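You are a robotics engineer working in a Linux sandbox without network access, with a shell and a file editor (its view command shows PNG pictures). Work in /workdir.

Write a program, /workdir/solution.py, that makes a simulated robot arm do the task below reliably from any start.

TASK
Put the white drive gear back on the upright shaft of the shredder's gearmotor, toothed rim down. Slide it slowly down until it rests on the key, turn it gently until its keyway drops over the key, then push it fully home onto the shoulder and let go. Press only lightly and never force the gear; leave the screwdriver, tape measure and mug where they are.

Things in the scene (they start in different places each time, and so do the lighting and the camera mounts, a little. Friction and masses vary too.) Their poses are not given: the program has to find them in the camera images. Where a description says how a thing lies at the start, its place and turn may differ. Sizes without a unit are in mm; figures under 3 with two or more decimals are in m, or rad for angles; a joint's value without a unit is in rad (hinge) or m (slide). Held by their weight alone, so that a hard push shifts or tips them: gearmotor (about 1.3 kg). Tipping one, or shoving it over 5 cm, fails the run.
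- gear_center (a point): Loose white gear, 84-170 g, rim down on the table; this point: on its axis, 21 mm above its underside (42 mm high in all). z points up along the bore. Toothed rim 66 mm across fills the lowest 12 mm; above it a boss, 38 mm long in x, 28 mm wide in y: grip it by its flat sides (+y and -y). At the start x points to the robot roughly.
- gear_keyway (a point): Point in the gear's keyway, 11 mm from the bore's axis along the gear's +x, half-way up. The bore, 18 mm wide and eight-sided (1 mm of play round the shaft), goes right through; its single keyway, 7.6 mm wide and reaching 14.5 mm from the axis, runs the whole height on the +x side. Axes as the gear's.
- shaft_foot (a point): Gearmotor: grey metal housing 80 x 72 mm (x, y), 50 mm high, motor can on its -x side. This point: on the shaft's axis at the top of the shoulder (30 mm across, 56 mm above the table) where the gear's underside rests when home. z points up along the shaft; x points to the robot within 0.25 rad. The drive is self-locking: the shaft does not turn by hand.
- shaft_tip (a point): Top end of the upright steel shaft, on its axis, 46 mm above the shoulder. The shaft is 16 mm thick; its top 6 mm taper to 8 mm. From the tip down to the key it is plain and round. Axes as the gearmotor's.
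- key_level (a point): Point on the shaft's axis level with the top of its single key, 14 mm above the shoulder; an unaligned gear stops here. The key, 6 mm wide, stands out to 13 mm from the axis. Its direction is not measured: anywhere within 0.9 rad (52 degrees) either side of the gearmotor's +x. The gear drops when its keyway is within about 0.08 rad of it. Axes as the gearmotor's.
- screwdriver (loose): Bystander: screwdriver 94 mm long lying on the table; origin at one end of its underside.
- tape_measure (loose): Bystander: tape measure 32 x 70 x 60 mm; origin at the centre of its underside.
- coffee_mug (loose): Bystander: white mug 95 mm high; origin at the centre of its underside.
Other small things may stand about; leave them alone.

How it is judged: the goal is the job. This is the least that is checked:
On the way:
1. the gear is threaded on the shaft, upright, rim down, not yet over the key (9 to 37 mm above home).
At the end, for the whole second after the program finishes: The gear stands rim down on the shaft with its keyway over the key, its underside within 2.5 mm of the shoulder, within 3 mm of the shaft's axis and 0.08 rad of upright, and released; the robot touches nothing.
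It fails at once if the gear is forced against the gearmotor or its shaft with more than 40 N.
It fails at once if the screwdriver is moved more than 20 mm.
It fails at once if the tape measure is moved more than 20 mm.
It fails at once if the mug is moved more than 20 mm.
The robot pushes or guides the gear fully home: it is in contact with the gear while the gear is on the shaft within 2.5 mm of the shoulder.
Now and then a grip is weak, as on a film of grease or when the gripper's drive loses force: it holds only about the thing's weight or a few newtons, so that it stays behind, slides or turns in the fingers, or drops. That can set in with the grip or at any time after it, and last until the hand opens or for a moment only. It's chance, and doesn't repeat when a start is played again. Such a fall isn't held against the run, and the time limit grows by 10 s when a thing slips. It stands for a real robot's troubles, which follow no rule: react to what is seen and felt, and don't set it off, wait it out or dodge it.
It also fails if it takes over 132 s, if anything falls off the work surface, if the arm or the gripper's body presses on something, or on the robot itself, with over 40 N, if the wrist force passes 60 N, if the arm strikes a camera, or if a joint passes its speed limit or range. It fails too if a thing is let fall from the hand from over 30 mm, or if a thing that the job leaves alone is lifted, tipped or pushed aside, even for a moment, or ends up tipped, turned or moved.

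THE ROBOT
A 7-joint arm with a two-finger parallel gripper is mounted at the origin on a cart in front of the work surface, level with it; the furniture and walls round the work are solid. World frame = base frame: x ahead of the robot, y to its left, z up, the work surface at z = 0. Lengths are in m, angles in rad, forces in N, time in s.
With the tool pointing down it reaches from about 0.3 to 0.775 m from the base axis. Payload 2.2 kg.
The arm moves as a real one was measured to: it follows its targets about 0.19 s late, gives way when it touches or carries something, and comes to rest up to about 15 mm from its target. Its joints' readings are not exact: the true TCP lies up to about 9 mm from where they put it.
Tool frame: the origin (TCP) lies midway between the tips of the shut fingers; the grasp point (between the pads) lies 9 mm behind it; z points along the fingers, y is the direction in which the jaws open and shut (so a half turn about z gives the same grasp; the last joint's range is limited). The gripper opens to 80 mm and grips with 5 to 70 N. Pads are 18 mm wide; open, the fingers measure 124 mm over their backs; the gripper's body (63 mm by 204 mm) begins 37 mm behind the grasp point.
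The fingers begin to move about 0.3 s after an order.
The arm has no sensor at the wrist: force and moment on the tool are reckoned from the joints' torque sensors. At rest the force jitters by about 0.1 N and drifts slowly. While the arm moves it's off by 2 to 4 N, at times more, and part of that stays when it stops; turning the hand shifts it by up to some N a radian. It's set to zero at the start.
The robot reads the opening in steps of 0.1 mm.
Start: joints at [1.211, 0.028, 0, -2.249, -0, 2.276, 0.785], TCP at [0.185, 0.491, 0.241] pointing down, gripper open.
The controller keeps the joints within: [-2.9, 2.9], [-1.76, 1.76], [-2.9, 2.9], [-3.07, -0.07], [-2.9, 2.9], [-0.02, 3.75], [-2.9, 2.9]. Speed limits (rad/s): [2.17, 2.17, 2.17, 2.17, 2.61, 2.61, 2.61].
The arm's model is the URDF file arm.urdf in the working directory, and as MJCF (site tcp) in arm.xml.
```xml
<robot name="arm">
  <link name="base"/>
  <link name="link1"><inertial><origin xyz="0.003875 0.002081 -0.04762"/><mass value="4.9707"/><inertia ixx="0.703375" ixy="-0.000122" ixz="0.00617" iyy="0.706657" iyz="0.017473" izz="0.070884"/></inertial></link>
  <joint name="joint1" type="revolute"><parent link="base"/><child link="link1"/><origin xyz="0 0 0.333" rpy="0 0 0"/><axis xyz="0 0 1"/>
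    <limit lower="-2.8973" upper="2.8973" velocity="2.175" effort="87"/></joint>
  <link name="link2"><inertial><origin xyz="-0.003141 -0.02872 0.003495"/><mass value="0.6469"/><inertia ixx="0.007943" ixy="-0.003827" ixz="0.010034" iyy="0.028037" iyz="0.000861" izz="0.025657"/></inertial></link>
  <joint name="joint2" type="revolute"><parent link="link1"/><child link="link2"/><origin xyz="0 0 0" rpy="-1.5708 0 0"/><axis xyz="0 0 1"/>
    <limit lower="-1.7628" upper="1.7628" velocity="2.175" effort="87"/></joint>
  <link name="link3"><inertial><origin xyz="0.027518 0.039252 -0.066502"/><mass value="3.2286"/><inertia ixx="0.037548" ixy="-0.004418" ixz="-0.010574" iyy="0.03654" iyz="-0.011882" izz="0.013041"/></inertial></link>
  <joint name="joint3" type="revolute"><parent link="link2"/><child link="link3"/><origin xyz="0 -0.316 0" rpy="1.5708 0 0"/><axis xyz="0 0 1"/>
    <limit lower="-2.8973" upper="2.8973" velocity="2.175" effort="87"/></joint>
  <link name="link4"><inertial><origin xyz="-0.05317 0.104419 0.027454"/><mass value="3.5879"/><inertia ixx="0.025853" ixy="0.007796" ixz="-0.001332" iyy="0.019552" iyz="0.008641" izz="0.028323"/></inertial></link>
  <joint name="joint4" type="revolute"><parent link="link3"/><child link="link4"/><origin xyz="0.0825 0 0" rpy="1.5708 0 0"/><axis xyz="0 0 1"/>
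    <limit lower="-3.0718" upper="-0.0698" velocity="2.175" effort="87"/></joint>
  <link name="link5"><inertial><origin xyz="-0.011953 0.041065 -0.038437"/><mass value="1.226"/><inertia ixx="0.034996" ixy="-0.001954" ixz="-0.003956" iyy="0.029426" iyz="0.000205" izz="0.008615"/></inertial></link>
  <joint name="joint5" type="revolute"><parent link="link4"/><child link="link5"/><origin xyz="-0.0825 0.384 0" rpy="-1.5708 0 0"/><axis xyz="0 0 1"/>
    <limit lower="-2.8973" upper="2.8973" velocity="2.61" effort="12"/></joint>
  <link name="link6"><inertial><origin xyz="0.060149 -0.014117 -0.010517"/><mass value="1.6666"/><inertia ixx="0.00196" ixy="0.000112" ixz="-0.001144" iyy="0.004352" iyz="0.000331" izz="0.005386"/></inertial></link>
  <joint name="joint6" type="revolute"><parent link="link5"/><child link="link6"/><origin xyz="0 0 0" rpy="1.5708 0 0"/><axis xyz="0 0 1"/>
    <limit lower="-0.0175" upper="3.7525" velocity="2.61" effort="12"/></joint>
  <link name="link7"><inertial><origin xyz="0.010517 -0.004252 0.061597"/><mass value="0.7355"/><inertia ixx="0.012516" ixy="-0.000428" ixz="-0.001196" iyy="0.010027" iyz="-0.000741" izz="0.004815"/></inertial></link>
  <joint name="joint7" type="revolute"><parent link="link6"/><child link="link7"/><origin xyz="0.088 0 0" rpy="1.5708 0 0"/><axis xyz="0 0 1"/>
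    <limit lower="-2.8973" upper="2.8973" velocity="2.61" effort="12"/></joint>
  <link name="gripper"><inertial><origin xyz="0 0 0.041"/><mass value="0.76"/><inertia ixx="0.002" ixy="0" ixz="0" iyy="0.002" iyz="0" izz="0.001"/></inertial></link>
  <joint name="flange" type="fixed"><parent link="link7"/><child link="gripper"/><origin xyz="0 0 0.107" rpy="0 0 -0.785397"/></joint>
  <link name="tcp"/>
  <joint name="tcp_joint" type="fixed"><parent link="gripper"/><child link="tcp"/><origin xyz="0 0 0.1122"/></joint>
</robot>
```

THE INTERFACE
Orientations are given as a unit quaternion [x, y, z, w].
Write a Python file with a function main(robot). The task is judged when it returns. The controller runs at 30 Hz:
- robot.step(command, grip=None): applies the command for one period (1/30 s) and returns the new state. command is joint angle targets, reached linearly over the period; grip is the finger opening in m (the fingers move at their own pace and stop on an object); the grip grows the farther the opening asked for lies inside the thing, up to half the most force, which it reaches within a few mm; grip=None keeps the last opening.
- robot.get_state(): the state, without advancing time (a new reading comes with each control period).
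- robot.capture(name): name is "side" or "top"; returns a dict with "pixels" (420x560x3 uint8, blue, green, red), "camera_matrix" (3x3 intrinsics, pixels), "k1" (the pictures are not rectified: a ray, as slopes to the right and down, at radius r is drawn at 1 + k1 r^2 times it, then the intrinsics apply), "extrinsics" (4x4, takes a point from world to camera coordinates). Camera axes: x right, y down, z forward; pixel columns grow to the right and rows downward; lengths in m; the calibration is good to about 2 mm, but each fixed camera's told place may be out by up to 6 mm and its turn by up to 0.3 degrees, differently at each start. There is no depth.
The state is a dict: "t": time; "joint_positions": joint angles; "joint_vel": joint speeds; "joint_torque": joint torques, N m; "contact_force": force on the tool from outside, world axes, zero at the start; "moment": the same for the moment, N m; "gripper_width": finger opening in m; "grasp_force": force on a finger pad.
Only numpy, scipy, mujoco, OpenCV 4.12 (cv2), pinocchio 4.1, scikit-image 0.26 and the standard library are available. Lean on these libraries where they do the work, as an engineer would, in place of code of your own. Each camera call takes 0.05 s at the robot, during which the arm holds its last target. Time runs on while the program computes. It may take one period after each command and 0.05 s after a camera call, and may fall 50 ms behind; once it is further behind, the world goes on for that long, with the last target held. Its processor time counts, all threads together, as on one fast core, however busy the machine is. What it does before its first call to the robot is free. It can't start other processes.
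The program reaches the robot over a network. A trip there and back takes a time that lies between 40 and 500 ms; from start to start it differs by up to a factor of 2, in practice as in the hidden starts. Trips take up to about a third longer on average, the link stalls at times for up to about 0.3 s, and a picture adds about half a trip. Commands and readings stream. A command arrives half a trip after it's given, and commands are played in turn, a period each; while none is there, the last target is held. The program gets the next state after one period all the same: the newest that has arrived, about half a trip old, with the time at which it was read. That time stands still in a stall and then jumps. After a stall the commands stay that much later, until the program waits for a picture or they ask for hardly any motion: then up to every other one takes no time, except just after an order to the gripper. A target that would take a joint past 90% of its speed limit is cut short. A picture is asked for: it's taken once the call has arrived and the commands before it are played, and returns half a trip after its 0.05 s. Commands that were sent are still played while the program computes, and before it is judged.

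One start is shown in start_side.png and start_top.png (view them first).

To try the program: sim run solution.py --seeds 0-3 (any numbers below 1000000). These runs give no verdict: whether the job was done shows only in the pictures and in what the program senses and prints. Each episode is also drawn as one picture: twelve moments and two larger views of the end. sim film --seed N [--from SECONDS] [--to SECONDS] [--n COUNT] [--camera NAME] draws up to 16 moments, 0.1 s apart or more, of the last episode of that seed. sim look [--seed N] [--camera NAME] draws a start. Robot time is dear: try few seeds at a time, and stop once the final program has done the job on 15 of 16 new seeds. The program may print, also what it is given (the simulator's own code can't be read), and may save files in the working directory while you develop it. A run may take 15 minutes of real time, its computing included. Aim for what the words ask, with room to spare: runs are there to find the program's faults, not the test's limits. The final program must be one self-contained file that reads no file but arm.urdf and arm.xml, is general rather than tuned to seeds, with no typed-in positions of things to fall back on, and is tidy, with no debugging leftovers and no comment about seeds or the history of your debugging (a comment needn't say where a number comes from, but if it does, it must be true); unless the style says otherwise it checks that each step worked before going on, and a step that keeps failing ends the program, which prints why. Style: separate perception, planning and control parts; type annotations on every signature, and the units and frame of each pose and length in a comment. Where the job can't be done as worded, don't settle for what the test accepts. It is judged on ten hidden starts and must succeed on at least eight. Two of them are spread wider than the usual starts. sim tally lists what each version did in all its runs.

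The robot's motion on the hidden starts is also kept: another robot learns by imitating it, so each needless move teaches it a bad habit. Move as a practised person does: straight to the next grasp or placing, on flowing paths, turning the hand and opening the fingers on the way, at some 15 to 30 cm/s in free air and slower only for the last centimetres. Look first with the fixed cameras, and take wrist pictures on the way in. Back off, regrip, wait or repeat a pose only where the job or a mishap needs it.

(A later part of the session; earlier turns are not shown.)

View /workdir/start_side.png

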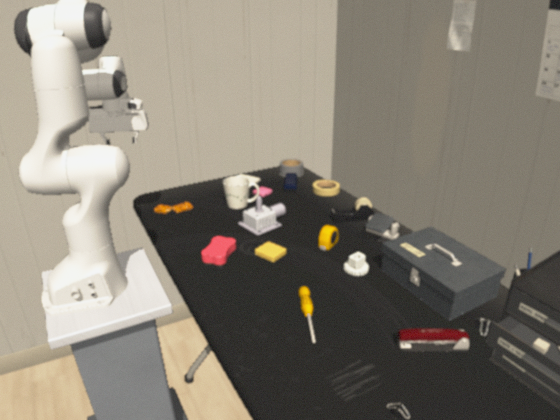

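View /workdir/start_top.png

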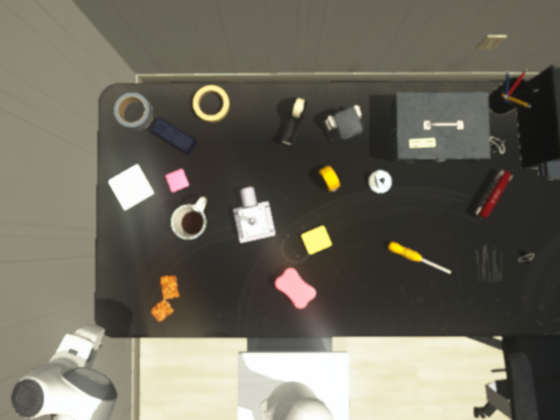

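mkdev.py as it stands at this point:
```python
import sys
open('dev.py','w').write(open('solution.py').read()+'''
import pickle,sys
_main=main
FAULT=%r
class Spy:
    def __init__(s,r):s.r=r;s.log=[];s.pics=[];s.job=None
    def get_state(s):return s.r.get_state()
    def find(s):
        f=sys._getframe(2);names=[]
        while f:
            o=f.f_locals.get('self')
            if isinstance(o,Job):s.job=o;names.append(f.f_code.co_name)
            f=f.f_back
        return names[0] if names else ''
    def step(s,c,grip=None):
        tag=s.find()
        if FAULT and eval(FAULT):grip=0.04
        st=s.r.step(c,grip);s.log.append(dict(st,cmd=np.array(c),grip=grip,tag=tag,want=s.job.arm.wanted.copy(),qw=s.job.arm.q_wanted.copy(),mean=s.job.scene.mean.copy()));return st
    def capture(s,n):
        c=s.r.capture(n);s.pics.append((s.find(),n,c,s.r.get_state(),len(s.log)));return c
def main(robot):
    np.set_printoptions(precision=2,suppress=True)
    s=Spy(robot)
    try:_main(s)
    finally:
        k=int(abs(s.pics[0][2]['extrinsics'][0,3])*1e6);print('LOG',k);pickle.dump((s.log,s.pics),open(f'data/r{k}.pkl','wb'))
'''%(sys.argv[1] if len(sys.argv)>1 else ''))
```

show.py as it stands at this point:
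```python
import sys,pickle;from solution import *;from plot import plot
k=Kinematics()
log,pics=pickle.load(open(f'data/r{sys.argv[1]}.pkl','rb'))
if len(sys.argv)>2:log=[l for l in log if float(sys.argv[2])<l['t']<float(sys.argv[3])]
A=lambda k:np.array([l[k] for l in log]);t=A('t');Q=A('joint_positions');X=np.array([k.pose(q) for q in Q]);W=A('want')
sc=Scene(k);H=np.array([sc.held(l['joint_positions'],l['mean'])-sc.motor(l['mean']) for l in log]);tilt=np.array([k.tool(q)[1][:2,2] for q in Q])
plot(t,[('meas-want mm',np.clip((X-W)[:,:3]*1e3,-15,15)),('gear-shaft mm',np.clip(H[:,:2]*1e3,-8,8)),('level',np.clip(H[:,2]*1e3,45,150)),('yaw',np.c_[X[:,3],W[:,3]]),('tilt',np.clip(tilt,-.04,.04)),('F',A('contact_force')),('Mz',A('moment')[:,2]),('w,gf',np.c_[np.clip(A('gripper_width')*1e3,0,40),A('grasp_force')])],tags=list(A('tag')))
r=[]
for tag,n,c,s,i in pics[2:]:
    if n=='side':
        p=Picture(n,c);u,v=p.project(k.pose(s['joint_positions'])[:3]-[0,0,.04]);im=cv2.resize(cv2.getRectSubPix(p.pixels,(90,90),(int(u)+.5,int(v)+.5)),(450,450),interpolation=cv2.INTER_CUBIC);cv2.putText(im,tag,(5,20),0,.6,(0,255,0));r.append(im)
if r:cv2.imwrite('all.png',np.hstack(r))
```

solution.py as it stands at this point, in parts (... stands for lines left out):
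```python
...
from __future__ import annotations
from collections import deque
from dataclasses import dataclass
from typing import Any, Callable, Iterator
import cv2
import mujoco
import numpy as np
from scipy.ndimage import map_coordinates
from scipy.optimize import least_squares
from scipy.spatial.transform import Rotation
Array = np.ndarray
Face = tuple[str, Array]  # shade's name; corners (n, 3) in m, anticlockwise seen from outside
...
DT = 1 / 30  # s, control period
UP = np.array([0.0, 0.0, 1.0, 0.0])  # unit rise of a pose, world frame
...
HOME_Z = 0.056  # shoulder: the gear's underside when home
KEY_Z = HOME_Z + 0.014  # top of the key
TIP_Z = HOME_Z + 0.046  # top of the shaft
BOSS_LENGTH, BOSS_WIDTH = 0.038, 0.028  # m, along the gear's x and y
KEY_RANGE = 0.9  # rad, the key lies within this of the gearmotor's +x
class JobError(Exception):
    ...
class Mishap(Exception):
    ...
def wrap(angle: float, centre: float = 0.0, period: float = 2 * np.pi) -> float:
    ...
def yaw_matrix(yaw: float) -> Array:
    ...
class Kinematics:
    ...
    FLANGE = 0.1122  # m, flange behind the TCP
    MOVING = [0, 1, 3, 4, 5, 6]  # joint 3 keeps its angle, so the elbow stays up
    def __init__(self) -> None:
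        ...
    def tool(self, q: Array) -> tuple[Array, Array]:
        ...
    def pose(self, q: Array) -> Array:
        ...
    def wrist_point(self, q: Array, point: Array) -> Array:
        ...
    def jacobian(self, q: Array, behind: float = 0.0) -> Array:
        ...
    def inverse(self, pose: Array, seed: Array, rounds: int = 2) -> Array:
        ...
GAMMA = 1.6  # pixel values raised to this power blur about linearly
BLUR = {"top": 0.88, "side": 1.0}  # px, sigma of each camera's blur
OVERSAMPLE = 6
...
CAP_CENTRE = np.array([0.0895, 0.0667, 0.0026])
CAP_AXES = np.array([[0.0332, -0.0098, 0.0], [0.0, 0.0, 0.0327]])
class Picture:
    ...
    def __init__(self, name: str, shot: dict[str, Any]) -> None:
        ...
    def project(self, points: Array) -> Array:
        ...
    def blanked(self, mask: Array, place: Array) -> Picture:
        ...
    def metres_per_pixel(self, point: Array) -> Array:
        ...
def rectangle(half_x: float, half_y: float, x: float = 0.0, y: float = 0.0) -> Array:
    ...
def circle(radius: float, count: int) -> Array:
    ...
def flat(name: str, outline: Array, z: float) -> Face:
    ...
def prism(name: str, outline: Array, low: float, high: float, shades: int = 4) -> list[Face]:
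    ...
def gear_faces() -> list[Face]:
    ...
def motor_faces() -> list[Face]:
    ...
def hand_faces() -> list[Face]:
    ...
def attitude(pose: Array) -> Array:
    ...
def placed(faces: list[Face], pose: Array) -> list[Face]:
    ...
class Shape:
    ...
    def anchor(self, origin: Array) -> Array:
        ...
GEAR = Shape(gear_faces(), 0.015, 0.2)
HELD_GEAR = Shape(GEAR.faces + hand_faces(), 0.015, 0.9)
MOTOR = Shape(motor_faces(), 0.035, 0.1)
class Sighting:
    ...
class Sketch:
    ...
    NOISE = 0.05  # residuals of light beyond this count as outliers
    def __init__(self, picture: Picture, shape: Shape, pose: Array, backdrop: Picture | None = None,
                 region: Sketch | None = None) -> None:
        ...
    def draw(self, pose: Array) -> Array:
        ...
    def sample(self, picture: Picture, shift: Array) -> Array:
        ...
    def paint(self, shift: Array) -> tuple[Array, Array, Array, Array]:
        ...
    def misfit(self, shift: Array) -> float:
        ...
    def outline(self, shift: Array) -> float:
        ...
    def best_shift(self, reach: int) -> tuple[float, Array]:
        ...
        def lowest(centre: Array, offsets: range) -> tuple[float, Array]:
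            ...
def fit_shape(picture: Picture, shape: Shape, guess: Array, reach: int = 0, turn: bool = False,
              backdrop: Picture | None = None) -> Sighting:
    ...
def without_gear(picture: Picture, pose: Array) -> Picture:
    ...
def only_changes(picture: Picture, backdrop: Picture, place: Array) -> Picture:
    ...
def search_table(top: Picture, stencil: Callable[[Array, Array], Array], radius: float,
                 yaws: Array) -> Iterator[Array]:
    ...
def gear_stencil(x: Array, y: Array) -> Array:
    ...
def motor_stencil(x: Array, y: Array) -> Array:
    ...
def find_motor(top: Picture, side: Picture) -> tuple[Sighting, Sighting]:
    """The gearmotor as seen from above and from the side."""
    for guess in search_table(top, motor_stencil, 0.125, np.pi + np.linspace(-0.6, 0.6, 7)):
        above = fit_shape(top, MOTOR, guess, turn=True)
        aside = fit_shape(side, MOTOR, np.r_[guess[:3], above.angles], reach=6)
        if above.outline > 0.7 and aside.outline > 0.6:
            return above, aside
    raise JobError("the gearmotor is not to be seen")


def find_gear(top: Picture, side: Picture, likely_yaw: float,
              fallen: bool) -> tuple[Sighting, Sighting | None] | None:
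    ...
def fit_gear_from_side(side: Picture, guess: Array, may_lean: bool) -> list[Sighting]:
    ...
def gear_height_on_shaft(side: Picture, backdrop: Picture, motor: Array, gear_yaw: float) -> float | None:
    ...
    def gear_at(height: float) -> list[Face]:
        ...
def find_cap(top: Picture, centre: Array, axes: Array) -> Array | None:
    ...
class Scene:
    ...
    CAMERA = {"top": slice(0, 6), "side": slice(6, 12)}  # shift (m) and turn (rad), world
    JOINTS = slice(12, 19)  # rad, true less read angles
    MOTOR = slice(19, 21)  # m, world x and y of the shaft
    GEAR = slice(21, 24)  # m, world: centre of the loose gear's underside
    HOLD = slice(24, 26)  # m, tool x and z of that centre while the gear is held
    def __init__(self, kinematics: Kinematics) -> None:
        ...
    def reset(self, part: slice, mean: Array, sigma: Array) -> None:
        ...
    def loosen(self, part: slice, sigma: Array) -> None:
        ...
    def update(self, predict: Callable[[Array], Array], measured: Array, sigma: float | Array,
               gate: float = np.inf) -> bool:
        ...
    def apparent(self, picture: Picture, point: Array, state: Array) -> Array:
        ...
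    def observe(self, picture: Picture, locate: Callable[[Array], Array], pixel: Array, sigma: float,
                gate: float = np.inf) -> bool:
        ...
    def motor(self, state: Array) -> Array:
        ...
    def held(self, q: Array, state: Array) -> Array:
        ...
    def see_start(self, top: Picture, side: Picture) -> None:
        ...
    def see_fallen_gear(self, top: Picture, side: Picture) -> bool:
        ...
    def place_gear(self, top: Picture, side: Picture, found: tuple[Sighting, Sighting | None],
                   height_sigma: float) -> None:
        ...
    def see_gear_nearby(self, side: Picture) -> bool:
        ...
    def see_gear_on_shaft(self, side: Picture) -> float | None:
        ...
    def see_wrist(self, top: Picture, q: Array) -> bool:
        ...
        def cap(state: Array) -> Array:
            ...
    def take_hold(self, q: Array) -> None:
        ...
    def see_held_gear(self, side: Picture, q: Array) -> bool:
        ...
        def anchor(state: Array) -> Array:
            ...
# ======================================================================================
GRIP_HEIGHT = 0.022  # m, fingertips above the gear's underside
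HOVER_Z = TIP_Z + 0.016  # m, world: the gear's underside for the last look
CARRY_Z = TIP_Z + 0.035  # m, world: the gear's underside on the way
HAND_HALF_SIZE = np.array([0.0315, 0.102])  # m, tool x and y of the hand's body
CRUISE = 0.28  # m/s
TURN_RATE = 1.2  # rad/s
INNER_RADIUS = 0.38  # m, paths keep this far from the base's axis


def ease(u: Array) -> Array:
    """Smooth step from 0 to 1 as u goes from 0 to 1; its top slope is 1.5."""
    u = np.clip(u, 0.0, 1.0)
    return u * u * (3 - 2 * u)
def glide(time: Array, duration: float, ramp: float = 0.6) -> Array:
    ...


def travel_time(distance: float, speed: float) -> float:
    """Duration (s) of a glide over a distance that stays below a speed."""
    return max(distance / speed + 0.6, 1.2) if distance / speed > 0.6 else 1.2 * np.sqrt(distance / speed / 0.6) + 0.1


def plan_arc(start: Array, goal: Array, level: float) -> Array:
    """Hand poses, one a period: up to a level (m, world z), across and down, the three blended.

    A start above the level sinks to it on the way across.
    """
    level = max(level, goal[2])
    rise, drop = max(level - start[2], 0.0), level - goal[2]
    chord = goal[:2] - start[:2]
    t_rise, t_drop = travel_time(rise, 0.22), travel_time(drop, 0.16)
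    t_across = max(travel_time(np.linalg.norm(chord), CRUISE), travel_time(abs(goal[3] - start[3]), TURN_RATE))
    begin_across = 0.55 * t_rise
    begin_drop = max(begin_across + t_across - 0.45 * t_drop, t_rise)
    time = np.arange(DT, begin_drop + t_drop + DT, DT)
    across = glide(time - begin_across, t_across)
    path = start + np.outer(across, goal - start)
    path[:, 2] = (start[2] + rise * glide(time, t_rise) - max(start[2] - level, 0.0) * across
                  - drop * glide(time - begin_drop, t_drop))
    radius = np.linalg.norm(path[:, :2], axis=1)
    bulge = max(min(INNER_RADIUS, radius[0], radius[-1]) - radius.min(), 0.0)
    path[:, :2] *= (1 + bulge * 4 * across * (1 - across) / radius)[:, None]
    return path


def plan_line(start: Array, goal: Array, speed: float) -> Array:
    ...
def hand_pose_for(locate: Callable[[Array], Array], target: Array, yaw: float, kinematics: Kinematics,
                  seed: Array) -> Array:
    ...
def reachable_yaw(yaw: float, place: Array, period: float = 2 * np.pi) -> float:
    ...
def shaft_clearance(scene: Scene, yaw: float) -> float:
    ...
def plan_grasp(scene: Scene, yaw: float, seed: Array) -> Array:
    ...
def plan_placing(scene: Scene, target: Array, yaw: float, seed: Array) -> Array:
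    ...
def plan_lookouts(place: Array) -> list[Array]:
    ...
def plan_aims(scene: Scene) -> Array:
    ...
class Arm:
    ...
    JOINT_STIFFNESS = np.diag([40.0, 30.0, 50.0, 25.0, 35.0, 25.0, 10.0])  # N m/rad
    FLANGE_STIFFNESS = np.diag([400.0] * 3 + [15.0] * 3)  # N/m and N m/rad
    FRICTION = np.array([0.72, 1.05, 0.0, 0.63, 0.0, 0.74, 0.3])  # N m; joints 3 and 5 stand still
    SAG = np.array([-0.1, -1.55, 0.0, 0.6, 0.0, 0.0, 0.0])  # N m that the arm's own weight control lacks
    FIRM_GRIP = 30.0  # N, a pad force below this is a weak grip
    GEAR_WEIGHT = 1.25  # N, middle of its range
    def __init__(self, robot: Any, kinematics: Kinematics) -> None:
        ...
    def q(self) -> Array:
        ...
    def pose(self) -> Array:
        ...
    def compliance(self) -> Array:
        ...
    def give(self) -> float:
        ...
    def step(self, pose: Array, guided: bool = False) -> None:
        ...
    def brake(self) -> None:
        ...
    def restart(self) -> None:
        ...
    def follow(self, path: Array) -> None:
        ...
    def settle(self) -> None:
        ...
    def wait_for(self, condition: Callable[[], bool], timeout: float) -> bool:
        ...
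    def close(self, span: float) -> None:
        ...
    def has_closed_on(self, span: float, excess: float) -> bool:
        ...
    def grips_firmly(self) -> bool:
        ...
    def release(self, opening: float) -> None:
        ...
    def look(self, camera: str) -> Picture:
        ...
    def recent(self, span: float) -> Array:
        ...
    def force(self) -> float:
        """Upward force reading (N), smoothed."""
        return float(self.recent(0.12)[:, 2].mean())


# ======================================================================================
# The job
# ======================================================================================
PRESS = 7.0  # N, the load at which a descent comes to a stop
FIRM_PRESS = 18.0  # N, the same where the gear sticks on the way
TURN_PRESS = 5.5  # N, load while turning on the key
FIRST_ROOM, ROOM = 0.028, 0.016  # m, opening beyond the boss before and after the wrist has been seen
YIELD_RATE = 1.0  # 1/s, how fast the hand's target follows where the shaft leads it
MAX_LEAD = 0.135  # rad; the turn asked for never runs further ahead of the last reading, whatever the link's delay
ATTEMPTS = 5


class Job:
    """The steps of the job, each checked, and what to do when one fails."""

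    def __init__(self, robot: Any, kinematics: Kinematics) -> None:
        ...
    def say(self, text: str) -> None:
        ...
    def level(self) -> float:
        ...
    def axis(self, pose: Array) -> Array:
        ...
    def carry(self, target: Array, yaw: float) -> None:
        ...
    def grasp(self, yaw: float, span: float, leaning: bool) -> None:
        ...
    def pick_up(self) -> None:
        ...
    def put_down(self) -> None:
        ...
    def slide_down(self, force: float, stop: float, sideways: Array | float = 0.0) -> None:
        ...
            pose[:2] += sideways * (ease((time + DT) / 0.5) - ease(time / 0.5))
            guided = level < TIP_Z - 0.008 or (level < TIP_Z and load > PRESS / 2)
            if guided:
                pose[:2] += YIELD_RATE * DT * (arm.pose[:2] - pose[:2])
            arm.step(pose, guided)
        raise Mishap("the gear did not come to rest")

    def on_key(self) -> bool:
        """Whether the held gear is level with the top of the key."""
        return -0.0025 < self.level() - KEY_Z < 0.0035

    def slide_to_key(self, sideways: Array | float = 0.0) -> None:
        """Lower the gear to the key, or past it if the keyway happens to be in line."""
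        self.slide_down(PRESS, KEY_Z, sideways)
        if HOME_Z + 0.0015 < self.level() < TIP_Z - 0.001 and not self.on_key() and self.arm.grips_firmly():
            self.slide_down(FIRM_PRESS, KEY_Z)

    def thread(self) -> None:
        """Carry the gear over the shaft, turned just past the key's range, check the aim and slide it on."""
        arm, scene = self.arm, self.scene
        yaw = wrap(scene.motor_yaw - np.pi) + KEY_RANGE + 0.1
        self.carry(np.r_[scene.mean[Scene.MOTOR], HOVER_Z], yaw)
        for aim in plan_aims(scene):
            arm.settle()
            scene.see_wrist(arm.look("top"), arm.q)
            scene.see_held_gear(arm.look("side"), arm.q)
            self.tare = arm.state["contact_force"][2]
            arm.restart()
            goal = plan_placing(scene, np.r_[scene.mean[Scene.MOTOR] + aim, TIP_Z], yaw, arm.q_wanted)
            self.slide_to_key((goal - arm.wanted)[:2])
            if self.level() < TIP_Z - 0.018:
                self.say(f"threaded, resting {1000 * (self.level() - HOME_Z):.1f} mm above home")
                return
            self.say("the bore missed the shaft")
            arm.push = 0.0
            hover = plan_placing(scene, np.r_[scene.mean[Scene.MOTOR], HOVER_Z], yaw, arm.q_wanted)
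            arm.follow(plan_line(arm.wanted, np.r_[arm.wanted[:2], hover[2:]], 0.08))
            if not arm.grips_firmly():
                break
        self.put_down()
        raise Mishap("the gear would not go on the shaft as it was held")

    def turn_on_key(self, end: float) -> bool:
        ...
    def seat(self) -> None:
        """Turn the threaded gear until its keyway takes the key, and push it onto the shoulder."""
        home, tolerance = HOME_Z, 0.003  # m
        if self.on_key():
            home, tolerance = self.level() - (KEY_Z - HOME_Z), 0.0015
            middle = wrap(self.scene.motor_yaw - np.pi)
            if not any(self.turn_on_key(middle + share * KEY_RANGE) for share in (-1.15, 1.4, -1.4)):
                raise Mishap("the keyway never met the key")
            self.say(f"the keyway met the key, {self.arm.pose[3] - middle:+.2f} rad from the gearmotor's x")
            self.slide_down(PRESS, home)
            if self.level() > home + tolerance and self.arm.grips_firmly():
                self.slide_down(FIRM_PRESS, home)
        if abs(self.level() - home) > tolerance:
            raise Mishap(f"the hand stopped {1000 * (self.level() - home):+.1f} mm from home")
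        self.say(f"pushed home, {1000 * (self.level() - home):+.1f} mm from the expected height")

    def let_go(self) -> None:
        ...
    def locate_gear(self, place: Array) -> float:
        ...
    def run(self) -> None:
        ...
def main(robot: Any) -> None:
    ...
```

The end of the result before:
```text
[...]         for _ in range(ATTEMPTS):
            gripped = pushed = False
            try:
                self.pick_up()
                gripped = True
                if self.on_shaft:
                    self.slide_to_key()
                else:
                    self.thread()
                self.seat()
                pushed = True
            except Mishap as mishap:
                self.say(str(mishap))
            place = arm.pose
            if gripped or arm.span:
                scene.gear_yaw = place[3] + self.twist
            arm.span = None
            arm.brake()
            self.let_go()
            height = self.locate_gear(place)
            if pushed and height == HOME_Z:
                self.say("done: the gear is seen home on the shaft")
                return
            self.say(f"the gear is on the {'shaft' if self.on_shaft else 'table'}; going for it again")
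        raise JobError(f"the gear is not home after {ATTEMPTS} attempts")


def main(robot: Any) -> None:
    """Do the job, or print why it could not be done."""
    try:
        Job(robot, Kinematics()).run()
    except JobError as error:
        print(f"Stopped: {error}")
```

```bash
cd /workdir; python - <<'E'
s=open('solution.py').read()
def rep(a,b):
    global s
    assert s.count(a)==1,(s.count(a),a)
    s=s.replace(a,b)
def between(a,b,new):
    global s
    i=s.index(a);j=s.index(b,i) if b else len(s);s=s[:i]+new+s[j:]
rep('''PRESS = 7.0  # N, the load at which a descent comes to a stop
FIRM_PRESS = 18.0  # N, the same where the gear sticks on the way
TURN_PRESS = 5.5''','''PRESS = 7.0  # N, the load that a descent tends to once the gear rests
STUCK_PRESS = 12.0  # N, the same where the gear sticks on the way
TURN_PRESS = 5.0''')
rep('''    def on_key(''','''    def ease_down(self, stop: float) -> None:
        """Free a gear that sticks above the height stop (m, world): hold it lightly, so that it can line up."""
        arm = self.arm
        if arm.grips_firmly():
            arm.grip = arm.state["gripper_width"] - 0.0003
            self.slide_down(STUCK_PRESS, stop)
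            arm.close(BOSS_WIDTH)

    def on_key(''')
rep(''' and self.arm.grips_firmly():
            self.slide_down(FIRM_PRESS, KEY_Z)''',''':
            self.ease_down(KEY_Z)''')
rep(''' and self.arm.grips_firmly():
                self.slide_down(FIRM_PRESS, home)''',''':
                self.ease_down(home)''')
rep('''            if not arm.grips_firmly():
                break''','''            if not arm.wait_for(arm.grips_firmly, 0.5):
                break''')
rep('''        if above.outline > 0.7 and aside.outline > 0.6:''','''        if above.outline > (0.7 if aside.outline > 0.6 else 0.82):''')
between('def ease(','def plan_arc','''def ease(u: Array | float) -> Array:
    """Smooth step from 0 to 1 as u goes from 0 to 1."""
    u = np.clip(u, 0.0, 1.0)
    return u * u * (3 - 2 * u)


def glide(time: Array, duration: float) -> Array:
    """Progress from 0 to 1 over a duration (s): a steady speed, with smooth ramps at both ends."""
    fine = np.linspace(0.0, duration, 200)
    ramp = min(RAMP, duration / 2)
    progress = np.cumsum(ease(fine / ramp) * ease((duration - fine) / ramp))
    return np.interp(time, fine, progress / progress[-1])


def travel_time(distance: float, speed: float) -> float:
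    """Duration (s) of a glide over a distance (m or rad) that stays below a speed (per s)."""
    steady = distance / speed
    return steady + RAMP if steady > RAMP else max(2 * np.sqrt(steady * RAMP), 0.1)


''')
rep('''INNER_RADIUS = 0.38''','''RAMP = 0.6  # s, to speed up or slow down
INNER_RADIUS = 0.38''')
rep('''  # rad; the turn asked for never runs further ahead of the last reading, whatever the link's delay''','''  # rad, how far the turn may run ahead of the readings; keeps overshoot within the keyway's play''')
open('solution.py','w').write(s)
E
python mkdev.py; cat >> dev.py <<'E'
_seat=Job.seat;_n=[0]
def seat(self):
    _n[0]+=1
    if _n[0]==1:raise Mishap('forced regrip')
    _seat(self)
Job.seat=seat
E
sim run dev.py --seeds 22; python show.py 19642 18 40; awk 'length>120' solution.py
```

View /workdir/plot.png

```text
seed 22: ran (29.87 s, 0.42 s of it while the program computed)
  peaks (forces smoothed over 0.04 s; joint_speed as a share of its limit): {'wrist_N': 7.66, 'joint_speed': 0.35}
  printed:
     13.5 s  threaded, resting 13.5 mm above home
     13.5 s  forced regrip
     15.5 s  the gear is on the shaft; going for it again
     23.8 s  the keyway met the key, +0.17 rad from the gearmotor's x
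     26.1 s  pushed home, +1.5 mm from the expected height
     28.4 s  done: the gear is seen home on the shaft
    LOG 19642
seed 22 drawn, picture: /workdir/pics/film_28_22.png
1 run
```

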